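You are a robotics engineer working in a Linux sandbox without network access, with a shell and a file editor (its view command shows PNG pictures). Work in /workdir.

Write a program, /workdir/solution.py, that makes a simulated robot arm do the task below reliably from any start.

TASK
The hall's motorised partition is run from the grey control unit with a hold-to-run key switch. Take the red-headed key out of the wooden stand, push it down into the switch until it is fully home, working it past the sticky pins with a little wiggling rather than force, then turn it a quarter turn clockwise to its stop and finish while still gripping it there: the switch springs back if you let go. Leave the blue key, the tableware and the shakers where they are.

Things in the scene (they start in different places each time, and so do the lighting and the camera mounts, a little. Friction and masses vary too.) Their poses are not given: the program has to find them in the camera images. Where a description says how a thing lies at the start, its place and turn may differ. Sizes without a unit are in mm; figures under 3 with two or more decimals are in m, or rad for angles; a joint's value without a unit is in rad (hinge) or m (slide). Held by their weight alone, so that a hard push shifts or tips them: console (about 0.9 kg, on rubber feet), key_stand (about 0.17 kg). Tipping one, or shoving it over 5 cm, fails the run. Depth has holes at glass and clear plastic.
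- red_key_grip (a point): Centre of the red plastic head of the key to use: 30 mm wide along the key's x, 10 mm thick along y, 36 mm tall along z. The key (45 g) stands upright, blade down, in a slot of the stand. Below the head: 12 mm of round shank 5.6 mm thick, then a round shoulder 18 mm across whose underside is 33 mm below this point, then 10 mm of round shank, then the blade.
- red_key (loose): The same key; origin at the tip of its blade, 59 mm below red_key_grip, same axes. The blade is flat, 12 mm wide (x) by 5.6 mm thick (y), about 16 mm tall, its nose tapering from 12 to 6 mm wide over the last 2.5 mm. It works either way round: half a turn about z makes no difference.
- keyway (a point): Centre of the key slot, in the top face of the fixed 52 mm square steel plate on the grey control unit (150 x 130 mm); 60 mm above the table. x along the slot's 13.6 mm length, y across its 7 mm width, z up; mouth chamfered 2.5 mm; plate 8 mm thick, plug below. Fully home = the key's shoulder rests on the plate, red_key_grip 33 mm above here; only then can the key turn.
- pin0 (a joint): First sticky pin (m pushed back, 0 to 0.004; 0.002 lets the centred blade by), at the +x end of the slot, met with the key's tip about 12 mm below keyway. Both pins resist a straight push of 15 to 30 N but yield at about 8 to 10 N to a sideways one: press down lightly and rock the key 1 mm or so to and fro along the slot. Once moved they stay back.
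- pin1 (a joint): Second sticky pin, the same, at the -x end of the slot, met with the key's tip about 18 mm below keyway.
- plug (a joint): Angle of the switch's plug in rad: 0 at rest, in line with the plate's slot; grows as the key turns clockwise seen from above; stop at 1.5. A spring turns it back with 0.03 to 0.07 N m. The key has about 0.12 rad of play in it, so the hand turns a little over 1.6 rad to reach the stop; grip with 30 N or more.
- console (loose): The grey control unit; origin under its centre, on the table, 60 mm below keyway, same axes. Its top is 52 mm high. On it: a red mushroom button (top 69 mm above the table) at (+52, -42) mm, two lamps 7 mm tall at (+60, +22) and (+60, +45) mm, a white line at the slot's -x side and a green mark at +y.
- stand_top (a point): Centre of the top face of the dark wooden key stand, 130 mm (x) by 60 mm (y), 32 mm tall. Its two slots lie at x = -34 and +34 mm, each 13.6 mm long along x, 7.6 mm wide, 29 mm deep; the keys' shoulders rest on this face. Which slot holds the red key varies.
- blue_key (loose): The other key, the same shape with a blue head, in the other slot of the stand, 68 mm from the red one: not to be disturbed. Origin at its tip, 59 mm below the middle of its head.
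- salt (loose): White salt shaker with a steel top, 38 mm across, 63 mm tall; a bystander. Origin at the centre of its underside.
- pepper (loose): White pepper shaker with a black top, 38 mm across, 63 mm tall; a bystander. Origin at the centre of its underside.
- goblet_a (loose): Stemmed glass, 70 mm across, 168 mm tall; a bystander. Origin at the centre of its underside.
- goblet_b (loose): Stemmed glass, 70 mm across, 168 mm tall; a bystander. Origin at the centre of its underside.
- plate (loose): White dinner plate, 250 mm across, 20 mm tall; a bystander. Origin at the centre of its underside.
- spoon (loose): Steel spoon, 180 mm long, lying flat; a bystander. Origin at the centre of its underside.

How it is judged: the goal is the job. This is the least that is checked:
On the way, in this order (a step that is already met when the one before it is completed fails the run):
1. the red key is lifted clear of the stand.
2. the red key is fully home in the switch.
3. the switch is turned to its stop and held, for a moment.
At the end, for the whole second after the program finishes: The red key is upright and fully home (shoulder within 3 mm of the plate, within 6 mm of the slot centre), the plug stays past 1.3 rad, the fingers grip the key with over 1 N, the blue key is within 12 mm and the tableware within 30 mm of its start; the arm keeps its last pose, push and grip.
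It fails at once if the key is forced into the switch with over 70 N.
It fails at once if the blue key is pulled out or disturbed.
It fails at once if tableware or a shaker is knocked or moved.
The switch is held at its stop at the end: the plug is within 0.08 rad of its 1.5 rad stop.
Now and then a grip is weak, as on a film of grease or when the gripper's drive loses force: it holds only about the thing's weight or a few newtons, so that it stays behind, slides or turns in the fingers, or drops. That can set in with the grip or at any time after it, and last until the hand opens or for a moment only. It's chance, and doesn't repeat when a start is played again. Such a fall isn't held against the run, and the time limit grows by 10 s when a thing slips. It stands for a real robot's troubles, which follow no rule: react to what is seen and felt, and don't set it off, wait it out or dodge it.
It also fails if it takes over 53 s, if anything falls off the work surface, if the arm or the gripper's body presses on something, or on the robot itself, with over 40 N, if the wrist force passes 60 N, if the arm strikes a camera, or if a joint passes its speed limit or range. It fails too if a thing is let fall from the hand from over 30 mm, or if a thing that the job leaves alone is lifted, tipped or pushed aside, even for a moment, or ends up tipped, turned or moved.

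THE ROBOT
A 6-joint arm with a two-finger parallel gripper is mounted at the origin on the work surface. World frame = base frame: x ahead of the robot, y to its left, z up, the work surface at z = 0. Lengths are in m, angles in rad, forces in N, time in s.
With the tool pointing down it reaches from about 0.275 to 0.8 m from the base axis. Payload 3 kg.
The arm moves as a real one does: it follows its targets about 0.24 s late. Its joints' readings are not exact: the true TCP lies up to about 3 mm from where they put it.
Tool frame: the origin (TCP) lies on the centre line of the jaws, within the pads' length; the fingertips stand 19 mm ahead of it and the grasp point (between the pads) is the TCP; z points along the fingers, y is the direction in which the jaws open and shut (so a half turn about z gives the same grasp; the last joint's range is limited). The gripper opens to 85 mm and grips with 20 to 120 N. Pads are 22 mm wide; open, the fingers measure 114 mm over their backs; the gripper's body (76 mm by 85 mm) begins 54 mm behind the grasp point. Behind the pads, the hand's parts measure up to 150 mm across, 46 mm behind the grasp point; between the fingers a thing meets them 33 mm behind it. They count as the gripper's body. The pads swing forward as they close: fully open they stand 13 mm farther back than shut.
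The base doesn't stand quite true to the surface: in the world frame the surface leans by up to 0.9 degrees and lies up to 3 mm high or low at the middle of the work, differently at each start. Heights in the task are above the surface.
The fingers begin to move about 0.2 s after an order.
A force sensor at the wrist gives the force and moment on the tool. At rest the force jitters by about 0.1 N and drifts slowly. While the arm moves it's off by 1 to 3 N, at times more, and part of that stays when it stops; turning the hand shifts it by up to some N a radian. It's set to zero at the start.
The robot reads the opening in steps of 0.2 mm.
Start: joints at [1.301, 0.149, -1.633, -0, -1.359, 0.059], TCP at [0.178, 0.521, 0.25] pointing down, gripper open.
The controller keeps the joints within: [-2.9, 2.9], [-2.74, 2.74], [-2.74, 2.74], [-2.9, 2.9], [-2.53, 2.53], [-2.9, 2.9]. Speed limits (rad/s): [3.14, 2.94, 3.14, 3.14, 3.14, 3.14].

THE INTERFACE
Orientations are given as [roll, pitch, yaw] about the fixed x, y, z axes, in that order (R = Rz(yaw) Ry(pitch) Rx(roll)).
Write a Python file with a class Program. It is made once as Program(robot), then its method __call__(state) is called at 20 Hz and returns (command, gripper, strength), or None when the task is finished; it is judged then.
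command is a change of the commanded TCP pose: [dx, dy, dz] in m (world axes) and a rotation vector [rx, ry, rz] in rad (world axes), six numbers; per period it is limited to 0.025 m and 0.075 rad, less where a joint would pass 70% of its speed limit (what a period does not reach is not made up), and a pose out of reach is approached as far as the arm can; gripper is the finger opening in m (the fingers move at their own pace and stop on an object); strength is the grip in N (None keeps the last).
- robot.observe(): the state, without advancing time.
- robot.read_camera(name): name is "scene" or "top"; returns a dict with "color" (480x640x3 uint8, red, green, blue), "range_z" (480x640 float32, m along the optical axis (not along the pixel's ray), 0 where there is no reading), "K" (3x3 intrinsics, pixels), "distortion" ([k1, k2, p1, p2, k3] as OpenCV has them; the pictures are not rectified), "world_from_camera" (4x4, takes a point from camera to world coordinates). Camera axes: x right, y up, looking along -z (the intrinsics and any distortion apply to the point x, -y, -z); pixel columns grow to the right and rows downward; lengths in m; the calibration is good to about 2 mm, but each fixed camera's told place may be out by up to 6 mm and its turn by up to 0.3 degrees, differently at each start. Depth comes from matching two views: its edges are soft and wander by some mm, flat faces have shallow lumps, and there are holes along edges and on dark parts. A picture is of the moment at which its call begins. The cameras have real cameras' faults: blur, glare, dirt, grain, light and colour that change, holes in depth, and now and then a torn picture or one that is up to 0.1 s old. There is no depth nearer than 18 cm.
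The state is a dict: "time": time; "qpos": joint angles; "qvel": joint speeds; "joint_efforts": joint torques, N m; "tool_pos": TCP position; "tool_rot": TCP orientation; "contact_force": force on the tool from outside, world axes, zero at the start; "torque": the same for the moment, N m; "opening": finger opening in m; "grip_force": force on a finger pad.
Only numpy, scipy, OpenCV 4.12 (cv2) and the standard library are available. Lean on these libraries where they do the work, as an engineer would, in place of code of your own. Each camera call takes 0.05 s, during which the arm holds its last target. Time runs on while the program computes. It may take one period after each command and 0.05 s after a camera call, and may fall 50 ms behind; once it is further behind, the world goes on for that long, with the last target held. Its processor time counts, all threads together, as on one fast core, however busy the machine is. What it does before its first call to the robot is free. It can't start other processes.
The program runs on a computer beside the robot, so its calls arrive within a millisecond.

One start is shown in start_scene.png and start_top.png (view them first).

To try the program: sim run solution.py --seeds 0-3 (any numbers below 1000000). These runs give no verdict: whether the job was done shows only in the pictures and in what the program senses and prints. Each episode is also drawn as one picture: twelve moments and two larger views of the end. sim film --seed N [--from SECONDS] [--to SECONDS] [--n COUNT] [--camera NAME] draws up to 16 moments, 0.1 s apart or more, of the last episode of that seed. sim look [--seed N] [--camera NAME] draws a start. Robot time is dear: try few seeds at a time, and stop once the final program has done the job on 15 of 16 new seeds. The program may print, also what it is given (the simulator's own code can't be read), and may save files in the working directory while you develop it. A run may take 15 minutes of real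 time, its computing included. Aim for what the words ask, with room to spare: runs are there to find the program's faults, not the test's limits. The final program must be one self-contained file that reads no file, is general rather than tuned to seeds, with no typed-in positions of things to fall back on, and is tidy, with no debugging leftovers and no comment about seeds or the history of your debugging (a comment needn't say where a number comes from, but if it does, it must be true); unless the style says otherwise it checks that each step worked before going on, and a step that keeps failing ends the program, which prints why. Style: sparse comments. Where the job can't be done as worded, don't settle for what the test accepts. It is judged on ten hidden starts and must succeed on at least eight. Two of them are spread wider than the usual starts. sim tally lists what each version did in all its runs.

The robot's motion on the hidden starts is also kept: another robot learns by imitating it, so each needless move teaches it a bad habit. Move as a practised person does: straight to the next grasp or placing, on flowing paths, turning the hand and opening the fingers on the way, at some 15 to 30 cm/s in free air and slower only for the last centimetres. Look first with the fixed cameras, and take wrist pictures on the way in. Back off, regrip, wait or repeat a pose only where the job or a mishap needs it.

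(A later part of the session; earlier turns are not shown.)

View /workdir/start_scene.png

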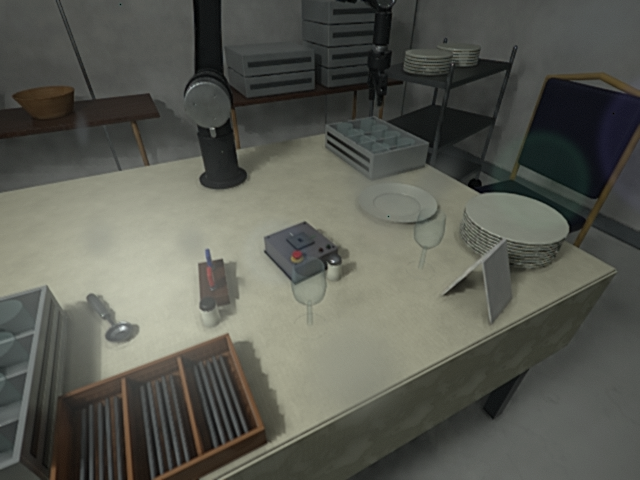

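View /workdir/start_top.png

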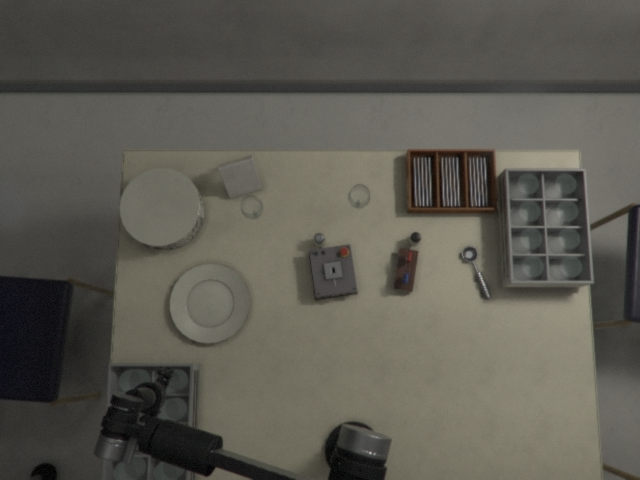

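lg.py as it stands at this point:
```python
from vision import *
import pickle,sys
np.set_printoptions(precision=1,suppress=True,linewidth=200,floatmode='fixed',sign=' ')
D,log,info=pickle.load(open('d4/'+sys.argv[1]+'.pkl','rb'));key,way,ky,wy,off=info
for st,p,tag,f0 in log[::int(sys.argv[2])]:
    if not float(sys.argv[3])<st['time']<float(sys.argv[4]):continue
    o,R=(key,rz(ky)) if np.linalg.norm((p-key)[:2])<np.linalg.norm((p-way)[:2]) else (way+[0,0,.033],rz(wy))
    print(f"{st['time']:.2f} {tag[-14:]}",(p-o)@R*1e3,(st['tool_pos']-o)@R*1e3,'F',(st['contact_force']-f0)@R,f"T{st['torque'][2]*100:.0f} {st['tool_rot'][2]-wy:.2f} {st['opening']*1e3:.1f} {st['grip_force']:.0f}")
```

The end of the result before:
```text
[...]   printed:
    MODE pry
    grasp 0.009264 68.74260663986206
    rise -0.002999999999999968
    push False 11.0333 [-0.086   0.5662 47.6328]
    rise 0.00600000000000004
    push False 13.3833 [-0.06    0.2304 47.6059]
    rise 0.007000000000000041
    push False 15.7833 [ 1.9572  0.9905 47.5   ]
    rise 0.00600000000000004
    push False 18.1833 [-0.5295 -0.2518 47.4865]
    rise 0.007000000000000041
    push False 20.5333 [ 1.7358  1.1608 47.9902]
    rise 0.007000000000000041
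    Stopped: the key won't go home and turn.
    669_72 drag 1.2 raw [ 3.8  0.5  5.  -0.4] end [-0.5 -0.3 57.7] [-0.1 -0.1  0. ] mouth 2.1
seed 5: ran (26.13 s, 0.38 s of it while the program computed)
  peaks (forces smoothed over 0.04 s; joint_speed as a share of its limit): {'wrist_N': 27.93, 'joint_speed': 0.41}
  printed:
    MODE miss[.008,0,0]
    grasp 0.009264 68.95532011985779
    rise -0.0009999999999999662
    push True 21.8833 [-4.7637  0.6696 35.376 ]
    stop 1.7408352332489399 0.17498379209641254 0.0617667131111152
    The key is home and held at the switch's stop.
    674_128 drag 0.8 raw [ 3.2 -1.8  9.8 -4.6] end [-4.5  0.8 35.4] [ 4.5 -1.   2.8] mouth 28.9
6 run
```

```bash
cd /workdir; for a in "669_72 6 5 12" "621_113 4 9.3 18.3" "429_133 4 10.5 17" "620_181 5 13.5 26"; do echo $a; python3 lg.py $a | cut -c1-6,16-; done
```

```text
669_72 6 5 12
5.23 await [ 0.0  0.0  0.0] [ 0.3 -0.1  1.3] F [-0.0  1.2 -0.2] T-2 0.01 18.7 0
5.53 cel [  4.0   0.5  15.6] [ 0.3 -0.1  1.0] F [ 0.5  1.1  6.6] T-1 0.01 9.3 69
5.83 cel [  0.1   0.4  67.5] [-0.0 -0.1 16.3] F [-0.0  0.4 -1.1] T-2 0.01 9.8 16
6.13 cel [  8.0  30.0  89.7] [  1.0   1.0  65.3] F [-0.2  0.6 -1.1] T-2 0.00 9.8 16
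6.43 cel [ 30.6  98.5  89.7] [ 11.8  35.9  91.5] F [-1.1  0.3 -1.2] T-2 0.00 9.8 16
6.73 cel [ -96.2 -102.5   62.9] [-127.5 -167.3   68.6] F [-1.6  2.3 -0.7] T-2 0.00 9.8 16
7.03 cel [-46.4 -43.0  58.2] [ -91.2 -100.0   68.0] F [ 0.0  1.2 -0.5] T-1 0.00 9.8 16
7.33 cel [-7.4 -6.0 54.2] [-42.8 -41.4  64.1] F [ 0.6  2.1  0.1] T-1 0.00 9.8 16
7.63 /ttle [-0.5  0.4 53.5] [-8.2 -6.6 59.0] F [-0.3  1.9 -0.3] T-1 0.00 9.8 16
7.93 rmove [-0.5  0.3 53.1] [-1.4  0.1 55.2] F [-0.0  0.0 -0.0] T-1 -0.00 9.8 16
8.33 rmove [-0.1  0.0 37.7] [-0.8  0.1 52.7] F [-0.1  0.1  0.1] T-2 0.00 9.8 16
8.63 rhome [  0.0   0.0  33.0] [  1.0   1.2  41.0] F [ 0.1 -0.2 -0.3] T-1 0.00 9.8 16
8.93 rhome [  0.0   0.0  30.4] [  0.1   0.6  34.1] F [ 0.1  0.1  0.1] T0 0.00 9.8 16
9.23 rhome [  0.0   0.0  28.3] [-0.1  0.5 31.0] F [ 0.2 -0.1  0.2] T-2 0.00 9.8 16
9.53 rhome [  0.0   0.0  26.2] [-0.1  0.5 28.8] F [-0.0 -0.2  0.3] T-2 0.00 9.8 16
9.83 rhome [  0.0   0.0  24.1] [-0.1  0.5 26.6] F [ 0.2  0.1  0.0] T-1 0.00 9.8 16
10.13 _home [  0.0   0.0  21.9] [-0.0  0.6 24.7] F [-0.1  0.5  2.0] T-0 0.00 9.8 16
10.43 _home [  0.0   0.0  18.7] [-0.1  0.6 22.4] F [-0.3  0.5  2.0] T-1 0.00 9.8 16
10.73 _home [  0.7   0.0  15.1] [-0.1  0.5 19.0] F [ 0.0  0.4  1.7] T-1 0.00 9.8 16
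11.03 /move [  0.9   0.0  12.6] [-0.1  0.6 14.6] F [ 0.0  0.8  2.2] T-1 0.00 9.8 16
11.38 /move [  0.1   0.0  25.5] [  0.5   0.8  13.1] F [-0.6  1.7  0.4] T-1 0.00 9.8 14
11.68 ettle [  0.0   0.0  27.0] [-2.2 -1.1 19.6] F [-0.3  0.3 -0.3] T-2 0.00 9.8 15
11.98 _home [  0.0   0.0  26.3] [-0.4  0.0 26.5] F [-0.0 -0.1 -0.1] T-1 0.00 9.8 15
621_113 4 9.3 18.3
9.45 rhome [-0.1  0.1 29.8] [  0.5   0.0  31.1] F [-2.9  1.0 13.9] T-0 0.00 8.9 75
9.65 rhome [  1.0   0.2  29.7] [  0.5   0.0  31.0] F [-2.9  0.8 13.7] T-1 0.00 8.9 75
9.85 rhome [  0.7   0.2  29.7] [  0.5   0.1  31.0] F [-3.2 -0.4 13.7] T0 -0.00 8.9 75
10.05 _home [-3.0 -0.7 31.1] [  0.5   0.1  30.8] F [-3.0 -0.8 23.1] T-0 -0.00 8.9 77
10.25 _home [-2.5 -4.3 31.6] [  0.3   0.2  30.6] F [-0.4 -1.4 32.2] T0 -0.00 8.9 78
10.45 _home [ 1.5 -6.9 31.7] [  0.2   0.2  30.7] F [ 0.7 -1.5 27.3] T1 0.00 8.9 77
10.65 _home [ 1.2 -7.8 30.9] [  0.7   0.1  30.9] F [-5.9  0.3 20.4] T-0 0.01 8.9 76
10.85 _home [-3.7 -6.7 30.9] [ 2.0 -0.5 30.7] F [-2.7  2.9 22.3] T0 0.01 8.9 76
11.05 _home [-3.9 -4.0 31.6] [ 1.8 -0.8 30.6] F [  3.6   2.5  29.4] T-1 0.01 8.9 77
11.25 _home [ 1.3 -0.4 31.2] [ 1.0 -0.7 30.7] F [  3.3   0.0  24.3] T-1 0.01 8.9 77
11.45 _home [  2.3   3.4  31.1] [ 1.0 -0.7 30.6] F [ 0.8 -0.6 24.4] T1 0.00 8.9 77
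11.65 _home [-2.8  6.1 31.0] [  1.6   1.0  30.8] F [-2.0 -6.9 22.5] T1 -0.00 8.9 76
11.85 _home [-4.3  7.4 31.7] [  1.7   3.2  30.7] F [ 4.0 -5.8 27.4] T-0 -0.00 8.9 77
12.05 _home [  0.9   7.2  31.2] [-0.7  5.7 30.8] F [ 3.1 -2.8 23.6] T1 -0.00 8.9 77
12.25 _home [  2.9   5.1  30.9] [-0.6  6.2 30.9] F [-0.9 -5.7 21.5] T1 -0.00 8.9 76
12.45 _home [-2.0  2.0 31.4] [  0.9   6.0  30.8] F [-6.6  1.1 25.0] T-2 -0.00 8.9 77
12.65 _home [-4.2 -1.7 31.0] [  1.2   6.0  30.9] F [-1.4 -0.3 22.7] T-0 0.00 8.9 77
12.85 _home [ 1.7 -5.1 31.7] [  0.9   5.6  30.7] F [  2.7   5.5  30.3] T-2 0.01 8.9 78
13.05 _home [ 6.6 -7.2 30.9] [  1.2   3.5  30.9] F [-3.8  3.5 19.6] T-0 0.01 8.9 76
13.25 _home [ 4.1 -8.0 31.1] [  5.4   0.5  30.8] F [-3.9  2.4 23.7] T-0 0.01 8.9 77
13.45 _home [ 1.5 -7.1 30.5] [ 6.5 -0.9 30.7] F [  0.6   2.3  20.7] T-0 0.01 8.9 76
13.65 _home [ 5.8 -4.4 30.3] [ 6.4 -1.1 30.7] F [  1.7   3.5  19.8] T-1 0.01 8.9 76
13.85 _home [10.7 -0.6 30.3] [ 6.4 -1.2 30.7] F [  1.6   3.5  19.8] T0 0.01 8.9 76
14.05 _home [  7.9   3.6  31.4] [ 7.5 -1.1 30.4] F [-8.9  0.6 27.2] T-1 0.00 8.9 77
14.25 _home [  3.7   6.5  30.7] [  9.0   1.1  30.8] F [-0.9 -4.9 21.1] T1 -0.00 8.9 76
14.45 _home [  5.7   7.8  31.3] [  8.3   3.4  30.7] F [ 4.1 -5.7 25.2] T1 -0.00 8.9 77
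14.65 _home [  9.9   7.6  31.4] [  7.3   5.7  30.7] F [ 0.1 -5.2 25.1] T1 -0.00 8.9 77
14.85 _home [  7.1   5.6  30.6] [  7.8   6.8  30.9] F [-3.7 -3.0 19.2] T-0 -0.00 8.9 76
15.05 _home [  0.7   2.3  30.8] [  8.0   6.8  30.8] F [-4.4 -2.7 21.8] T-1 -0.00 8.9 76
15.25 _home [ 0.2 -1.9 31.4] [  7.2   6.9  30.7] F [ 5.1 -5.1 25.2] T1 0.00 8.9 77
15.45 _home [ 3.9 -5.3 31.5] [  5.4   6.0  30.8] F [  2.2   3.5  25.5] T-1 0.01 8.9 77
15.65 _home [ 2.1 -7.5 30.8] [  4.9   3.4  30.9] F [-0.6  4.0 17.0] T-1 0.01 8.9 76
15.85 _home [-4.5 -8.3 30.4] [  5.0   0.6  30.9] F [  1.7   4.1  19.4] T-1 0.01 8.9 76
16.05 _home [-6.1 -7.4 31.4] [ 3.2 -1.6 30.5] F [  5.3   1.8  26.4] T-1 0.01 8.9 77
16.25 _home [-2.4 -5.3 30.6] [-0.5 -2.1 30.3] F [ 4.1 -1.1 23.0] T-1 0.01 8.9 77
16.45 _home [-2.8 -1.9 30.7] [-0.7 -2.0 30.3] F [ 2.0 -1.1 23.8] T0 0.01 8.9 77
16.65 _home [-8.7  1.8 30.7] [-0.7 -2.0 30.3] F [ 1.9 -1.0 23.9] T0 0.00 8.9 77
16.85 _home [-10.5   4.8  30.7] [-2.7 -0.9 30.4] F [ 9.0 -5.4 23.0] T2 -0.00 8.9 77
17.05 _home [-6.3  6.6 31.4] [-6.6  2.2 30.9] F [ 3.6 -5.4 24.6] T-0 -0.00 8.9 77
17.25 _home [-4.7  6.4 31.7] [-6.4  4.3 30.8] F [-1.6 -6.5 26.0] T1 -0.00 8.9 77
17.45 _home [-9.3  4.5 30.6] [-5.8  5.6 31.0] F [-3.1 -4.3 19.6] T0 -0.00 8.9 76
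17.65 _home [-11.7   1.2  30.6] [-5.8  5.6 31.0] F [-3.1 -4.2 19.5] T1 -0.00 8.9 76
17.85 _home [-6.7 -3.0 31.4] [-6.4  5.7 30.9] F [ 4.4 -5.8 24.8] T1 0.00 8.9 77
18.05 _home [-2.1 -6.8 30.9] [-6.2  4.8 31.1] F [  0.5   4.9  16.9] T-2 0.01 8.9 76
18.25 /move [-3.6 -8.7 31.2] [-3.1  1.6 30.8] F [-4.1  3.7 24.4] T-2 0.01 8.9 77
429_133 4 10.5 17
10.67 _home [-0.0  0.0 24.2] [  0.3   0.1  26.1] F [-1.8  1.2  9.4] T-1 0.00 9.3 69
10.87 _home [-0.3  0.0 25.0] [  0.4   0.2  25.9] F [-3.3  0.8 16.2] T-2 0.00 9.3 70
11.07 _home [  1.4   0.0  25.0] [  0.4   0.2  25.9] F [-3.3  0.9 16.3] T-1 0.00 9.3 70
11.27 _home [-0.6  0.1 25.8] [  0.4   0.1  25.9] F [-3.4  1.0 21.1] T0 0.00 9.3 71
11.47 _home [-3.8  2.0 26.4] [  0.4   0.1  25.7] F [-2.9  1.4 25.0] T0 0.00 9.3 72
11.67 _home [-1.9  5.5 26.3] [  0.0   0.0  25.7] F [  1.6   2.9  22.5] T-1 0.00 9.3 72
11.87 _home [  1.7   7.7  25.5] [-0.2  0.1 25.8] F [  1.6   0.2  20.1] T-0 -0.00 9.3 71
12.07 _home [-0.2  7.7 26.6] [  0.2   0.7  25.6] F [-5.9 -7.1 31.5] T-1 -0.00 9.3 73
12.27 _home [-4.7  6.1 26.1] [  1.0   2.0  25.7] F [ 4.0 -1.6 23.9] T2 -0.00 9.3 72
12.47 _home [-3.0  3.2 25.5] [  0.4   2.0  25.7] F [  3.5   0.9  20.5] T-0 -0.00 9.3 71
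12.67 _home [ 1.9 -0.5 26.1] [-0.8  1.6 25.6] F [  0.4   0.4  24.4] T0 -0.00 9.3 72
12.87 _home [ 0.9 -3.8 26.6] [-0.5  0.3 25.6] F [-2.3  5.9 27.8] T-2 0.00 9.3 72
13.07 _home [-4.1 -6.3 25.9] [ 0.4 -2.9 25.8] F [-2.1  3.5 22.5] T-1 0.00 9.3 72
13.27 _home [-3.8 -7.4 25.9] [ 0.1 -5.0 25.8] F [  2.7   2.2  22.3] T0 0.00 9.3 72
13.47 _home [ 1.2 -6.9 26.0] [-1.4 -6.7 25.7] F [  0.9   3.6  23.1] T-1 0.00 9.3 72
13.67 _home [ 1.5 -4.4 26.4] [-1.2 -7.5 25.7] F [-2.3  5.2 25.5] T-0 0.00 9.3 72
13.87 _home [-4.1 -1.2 26.6] [ 0.3 -7.2 25.6] F [-5.4 -1.6 27.6] T-1 0.00 9.3 73
14.07 _home [-4.6  2.4 26.6] [ 0.2 -7.0 25.6] F [-4.7 -6.3 27.5] T-2 -0.00 9.3 72
14.27 _home [  2.0   5.4  25.7] [-1.0 -4.1 25.8] F [ 0.2 -4.2 21.0] T2 -0.00 9.3 71
14.47 _home [  4.9   7.2  26.6] [-0.4 -1.9 25.6] F [-7.2 -3.6 31.0] T-2 -0.00 9.3 73
14.67 _home [  1.2   7.6  26.7] [  3.6   0.6  25.7] F [-4.2 -2.6 27.2] T-2 -0.00 9.3 72
14.87 _home [  0.3   5.9  26.2] [  3.7   1.7  25.8] F [ 0.1 -4.7 24.1] T0 -0.01 9.3 72
15.07 _home [  5.6   3.0  26.1] [  3.7   2.0  25.8] F [ 0.3 -3.2 23.3] T0 -0.00 9.3 72
15.27 _home [ 8.8 -0.9 26.3] [  3.7   1.9  25.8] F [-0.2 -2.6 24.5] T1 -0.00 9.3 72
15.47 _home [ 4.7 -4.6 26.2] [ 6.5 -0.1 25.8] F [-0.2 -0.1 23.6] T-0 0.00 9.3 72
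15.67 _home [ 1.6 -7.0 26.1] [ 7.3 -2.9 25.9] F [-1.2  5.2 23.0] T-2 0.00 9.3 71
15.87 _home [ 5.0 -8.3 25.8] [ 5.5 -5.7 25.9] F [  3.3   3.6  21.4] T1 0.00 9.3 71
16.07 _home [ 7.9 -7.6 25.9] [ 5.3 -7.6 25.8] F [-0.6  4.1 22.2] T-0 0.00 9.3 71
16.27 _home [ 3.6 -5.2 26.7] [ 5.7 -8.4 25.7] F [-4.1  3.8 26.7] T-2 0.00 9.3 72
16.47 _home [-2.3 -1.7 26.7] [ 5.8 -8.4 25.7] F [-5.2  3.4 28.0] T-3 0.00 9.3 72
16.67 _home [-1.2  2.1 26.1] [ 3.4 -7.6 25.8] F [ 1.4 -3.1 23.1] T1 -0.00 9.3 72
16.87 _home [  1.5   5.1  26.1] [ 1.6 -4.7 25.8] F [ 0.6 -4.9 23.2] T0 -0.01 9.3 72
620_181 5 13.5 26
13.72 /wait [-0.2  0.3  7.0] [-1.0  1.3  7.4] F [-0.0 -0.2  0.8] T-1 0.00 11.2 0
13.97 _home [ 1.8  0.3  4.3] [-1.0  1.3  7.4] F [-0.4  0.3  2.6] T-2 0.00 9.3 69
14.28 /wait [ 1.8  0.3  4.3] [ 1.5  1.2  5.2] F [-0.2  0.9  2.4] T-1 0.00 9.8 22
14.57 /move [ 0.7  0.8  4.1] [ 1.7  0.7  4.7] F [-0.2  0.1  0.8] T-1 -0.00 32.0 0
14.82 /wait [-0.8  1.5  4.0] [ 1.7  0.7  4.7] F [-0.2  0.1  0.7] T-1 -0.00 32.0 0
15.07 /wait [-0.8  1.5  4.0] [ 2.4  0.8  4.8] F [-0.4  0.2  0.7] T-1 -0.00 32.0 0
15.32 /wait [-0.8  1.5  4.0] [ 1.3 -0.2  3.5] F [-0.4  0.2  0.9] T0 -0.00 32.0 0
15.57 /wait [-0.8  1.5  4.0] [-0.5  1.0  2.9] F [-0.3  0.2  0.7] T-1 -0.00 32.0 0
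15.82 /wait [-0.8  1.5  4.0] [-0.6  1.7  4.5] F [-0.3  0.2  0.7] T-1 0.00 18.7 0
16.07 _home [ 1.2  1.5  2.4] [-0.6  1.6  4.5] F [ 0.4 -1.7  1.1] T-2 0.00 9.3 69
16.32 _home [-1.4  1.4  0.8] [-0.7  1.6  4.5] F [ 0.4 -1.7  1.1] T-2 0.00 9.3 69
16.57 _home [-3.2  1.1 -0.7] [-0.1  2.1  4.2] F [-2.9 -3.1  3.8] T-1 0.00 9.3 69
16.82 _home [-1.1  1.1 -2.2] [-0.4  1.8  1.8] F [ 1.0 -0.2  5.8] T0 -0.00 9.3 70
17.07 _home [-1.1  1.1 -0.3] [-0.3  1.9  1.5] F [-0.2 -0.0 10.4] T-1 -0.00 9.3 70
17.32 _home [-1.1  1.1 -0.6] [-0.2  2.0  1.0] F [ 0.3 -1.2 11.6] T-3 -0.00 9.3 70
17.57 _home [-0.5  1.1 -0.6] [-0.2  2.0  1.0] F [ 0.3 -1.2 11.5] T-2 -0.00 9.3 70
17.82 _home [ 0.1  1.1 -0.6] [-0.2  2.0  1.0] F [ 0.3 -0.8 11.4] T-1 -0.00 9.3 70
18.07 _home [-3.8  1.1 -0.6] [-0.2  2.0  1.0] F [ 0.4 -1.0 11.5] T-2 -0.00 9.3 70
18.32 _home [-0.8  1.1 -0.6] [-0.2  2.0  1.0] F [ 0.4 -1.2 11.7] T-3 -0.00 9.3 70
18.57 urn [-0.2  2.0  0.5] [-0.2  1.9  1.0] F [ 0.2 -0.9 11.6] T-1 -0.00 9.3 70
18.82 urn [-0.2  2.0  0.5] [-0.2  1.9  1.0] F [ 0.5 -2.1 11.3] T3 -0.04 9.3 70
19.07 urn [-0.2  2.0  0.5] [-0.3  1.6  1.0] F [ 1.3 -8.0  9.2] T7 -0.22 9.3 70
19.32 /move [-0.2  2.0  0.5] [-0.4  1.6  0.9] F [ 0.5 -6.1  7.5] T23 -0.51 9.3 70
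19.57 /move [-0.2  2.0  0.5] [-0.4  1.7  0.9] F [ 2.7 -4.6  5.1] T21 -0.69 9.3 70
19.82 /move [-0.2  2.0  0.5] [-0.4  1.7  0.9] F [ 0.9 -4.5  6.8] T13 -0.61 9.3 70
20.07 /move [-0.2  2.0  0.5] [-0.4  1.7  0.9] F [ 1.9 -3.7  7.1] T8 -0.38 9.3 70
20.32 /move [-0.2  2.0  0.5] [-0.4  1.8  1.0] F [ 2.6 -1.6  7.5] T-1 -0.15 9.3 70
20.62 /wait [-0.2  2.0  0.5] [-0.4  1.8  1.0] F [ 1.5  2.0  6.7] T-0 -0.02 9.3 70
20.88 /wait [-0.2  2.0  0.5] [-0.6  1.6  0.3] F [-0.0 -0.1  1.0] T-1 -0.00 22.6 0
21.18 /move [-0.4  1.8  3.6] [-0.2  2.0  0.8] F [-0.3  0.2  0.7] T-1 -0.00 32.0 0
21.43 /wait [-0.4  1.8  4.0] [-0.6  1.7  1.7] F [-0.2  0.2  0.6] T-1 0.00 32.0 0
21.68 /wait [-0.4  1.8  4.0] [-0.8  1.5  2.0] F [-0.1  0.1  0.7] T-1 0.00 32.0 0
21.93 /wait [-0.4  1.8  4.0] [-0.7  1.6  2.4] F [-0.0  0.2  0.8] T-1 0.00 32.0 0
22.18 /wait [-0.4  1.8  4.0] [-0.3  1.9  4.3] F [-0.1  0.1  0.8] T-0 0.00 32.0 0
22.43 _home [-0.4  1.8  3.1] [-0.6  2.2  4.5] F [-0.1 -0.0  0.6] T-1 -0.00 9.3 69
22.68 _home [-0.4  1.8  1.4] [-0.6  2.2  4.5] F [-0.0 -0.0  0.7] T-0 -0.00 9.3 69
22.93 _home [ 1.9  1.8 -0.1] [-0.6  2.2  4.4] F [-0.1 -0.0  0.6] T-1 -0.00 9.3 69
23.18 _home [-1.9  1.7 -1.6] [-0.2  2.6  3.7] F [-3.4 -3.3  6.8] T-2 0.00 9.3 70
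23.43 _home [-1.2  0.9  0.0] [ 0.0  2.7  3.1] F [-3.7 -6.5  6.9] T-1 0.00 9.3 70
23.68 _home [-1.1  0.0 -1.5] [ 0.0  2.7  3.1] F [-3.7 -6.4  7.0] T-2 0.00 9.3 70
23.93 _home [-1.2 -0.6 -3.0] [ 0.6  3.3  3.1] F [-4.6 -4.8  6.4] T-2 0.00 9.3 70
24.18 _home [-4.5 -1.1 -4.5] [ 0.8  3.4  1.6] F [ 0.6 -2.2  4.8] T-2 0.00 9.3 70
24.43 _home [-2.1 -0.8 -3.4] [-0.4  2.3 -2.1] F [  5.3   2.2  13.3] T0 0.00 9.3 71
24.68 _home [-1.2 -0.4 -3.4] [-0.4  2.2 -2.1] F [  5.5   1.8  13.4] T0 0.00 9.3 71
24.93 _home [ 1.3 -0.1 -3.4] [-0.4  2.3 -2.1] F [  5.4   1.9  13.4] T-0 0.00 9.3 71
25.18 _home [-2.6 -0.0 -4.9] [-0.2  2.5 -1.9] F [ 3.0  1.2  4.5] T-1 0.00 9.3 69
25.43 _home [-0.7  0.2 -6.4] [-0.2  2.5 -2.0] F [ 3.5  1.4  7.2] T-2 0.00 9.3 70
25.68 urn [-0.2  2.5 -2.6] [-0.1  2.6 -2.2] F [-1.2 -2.7 25.6] T-1 0.00 9.3 73
25.93 urn [-0.2  2.5 -2.5] [ 0.1  2.8 -1.9] F [ 0.3  0.1  7.5] T0 -0.02 9.3 70
```

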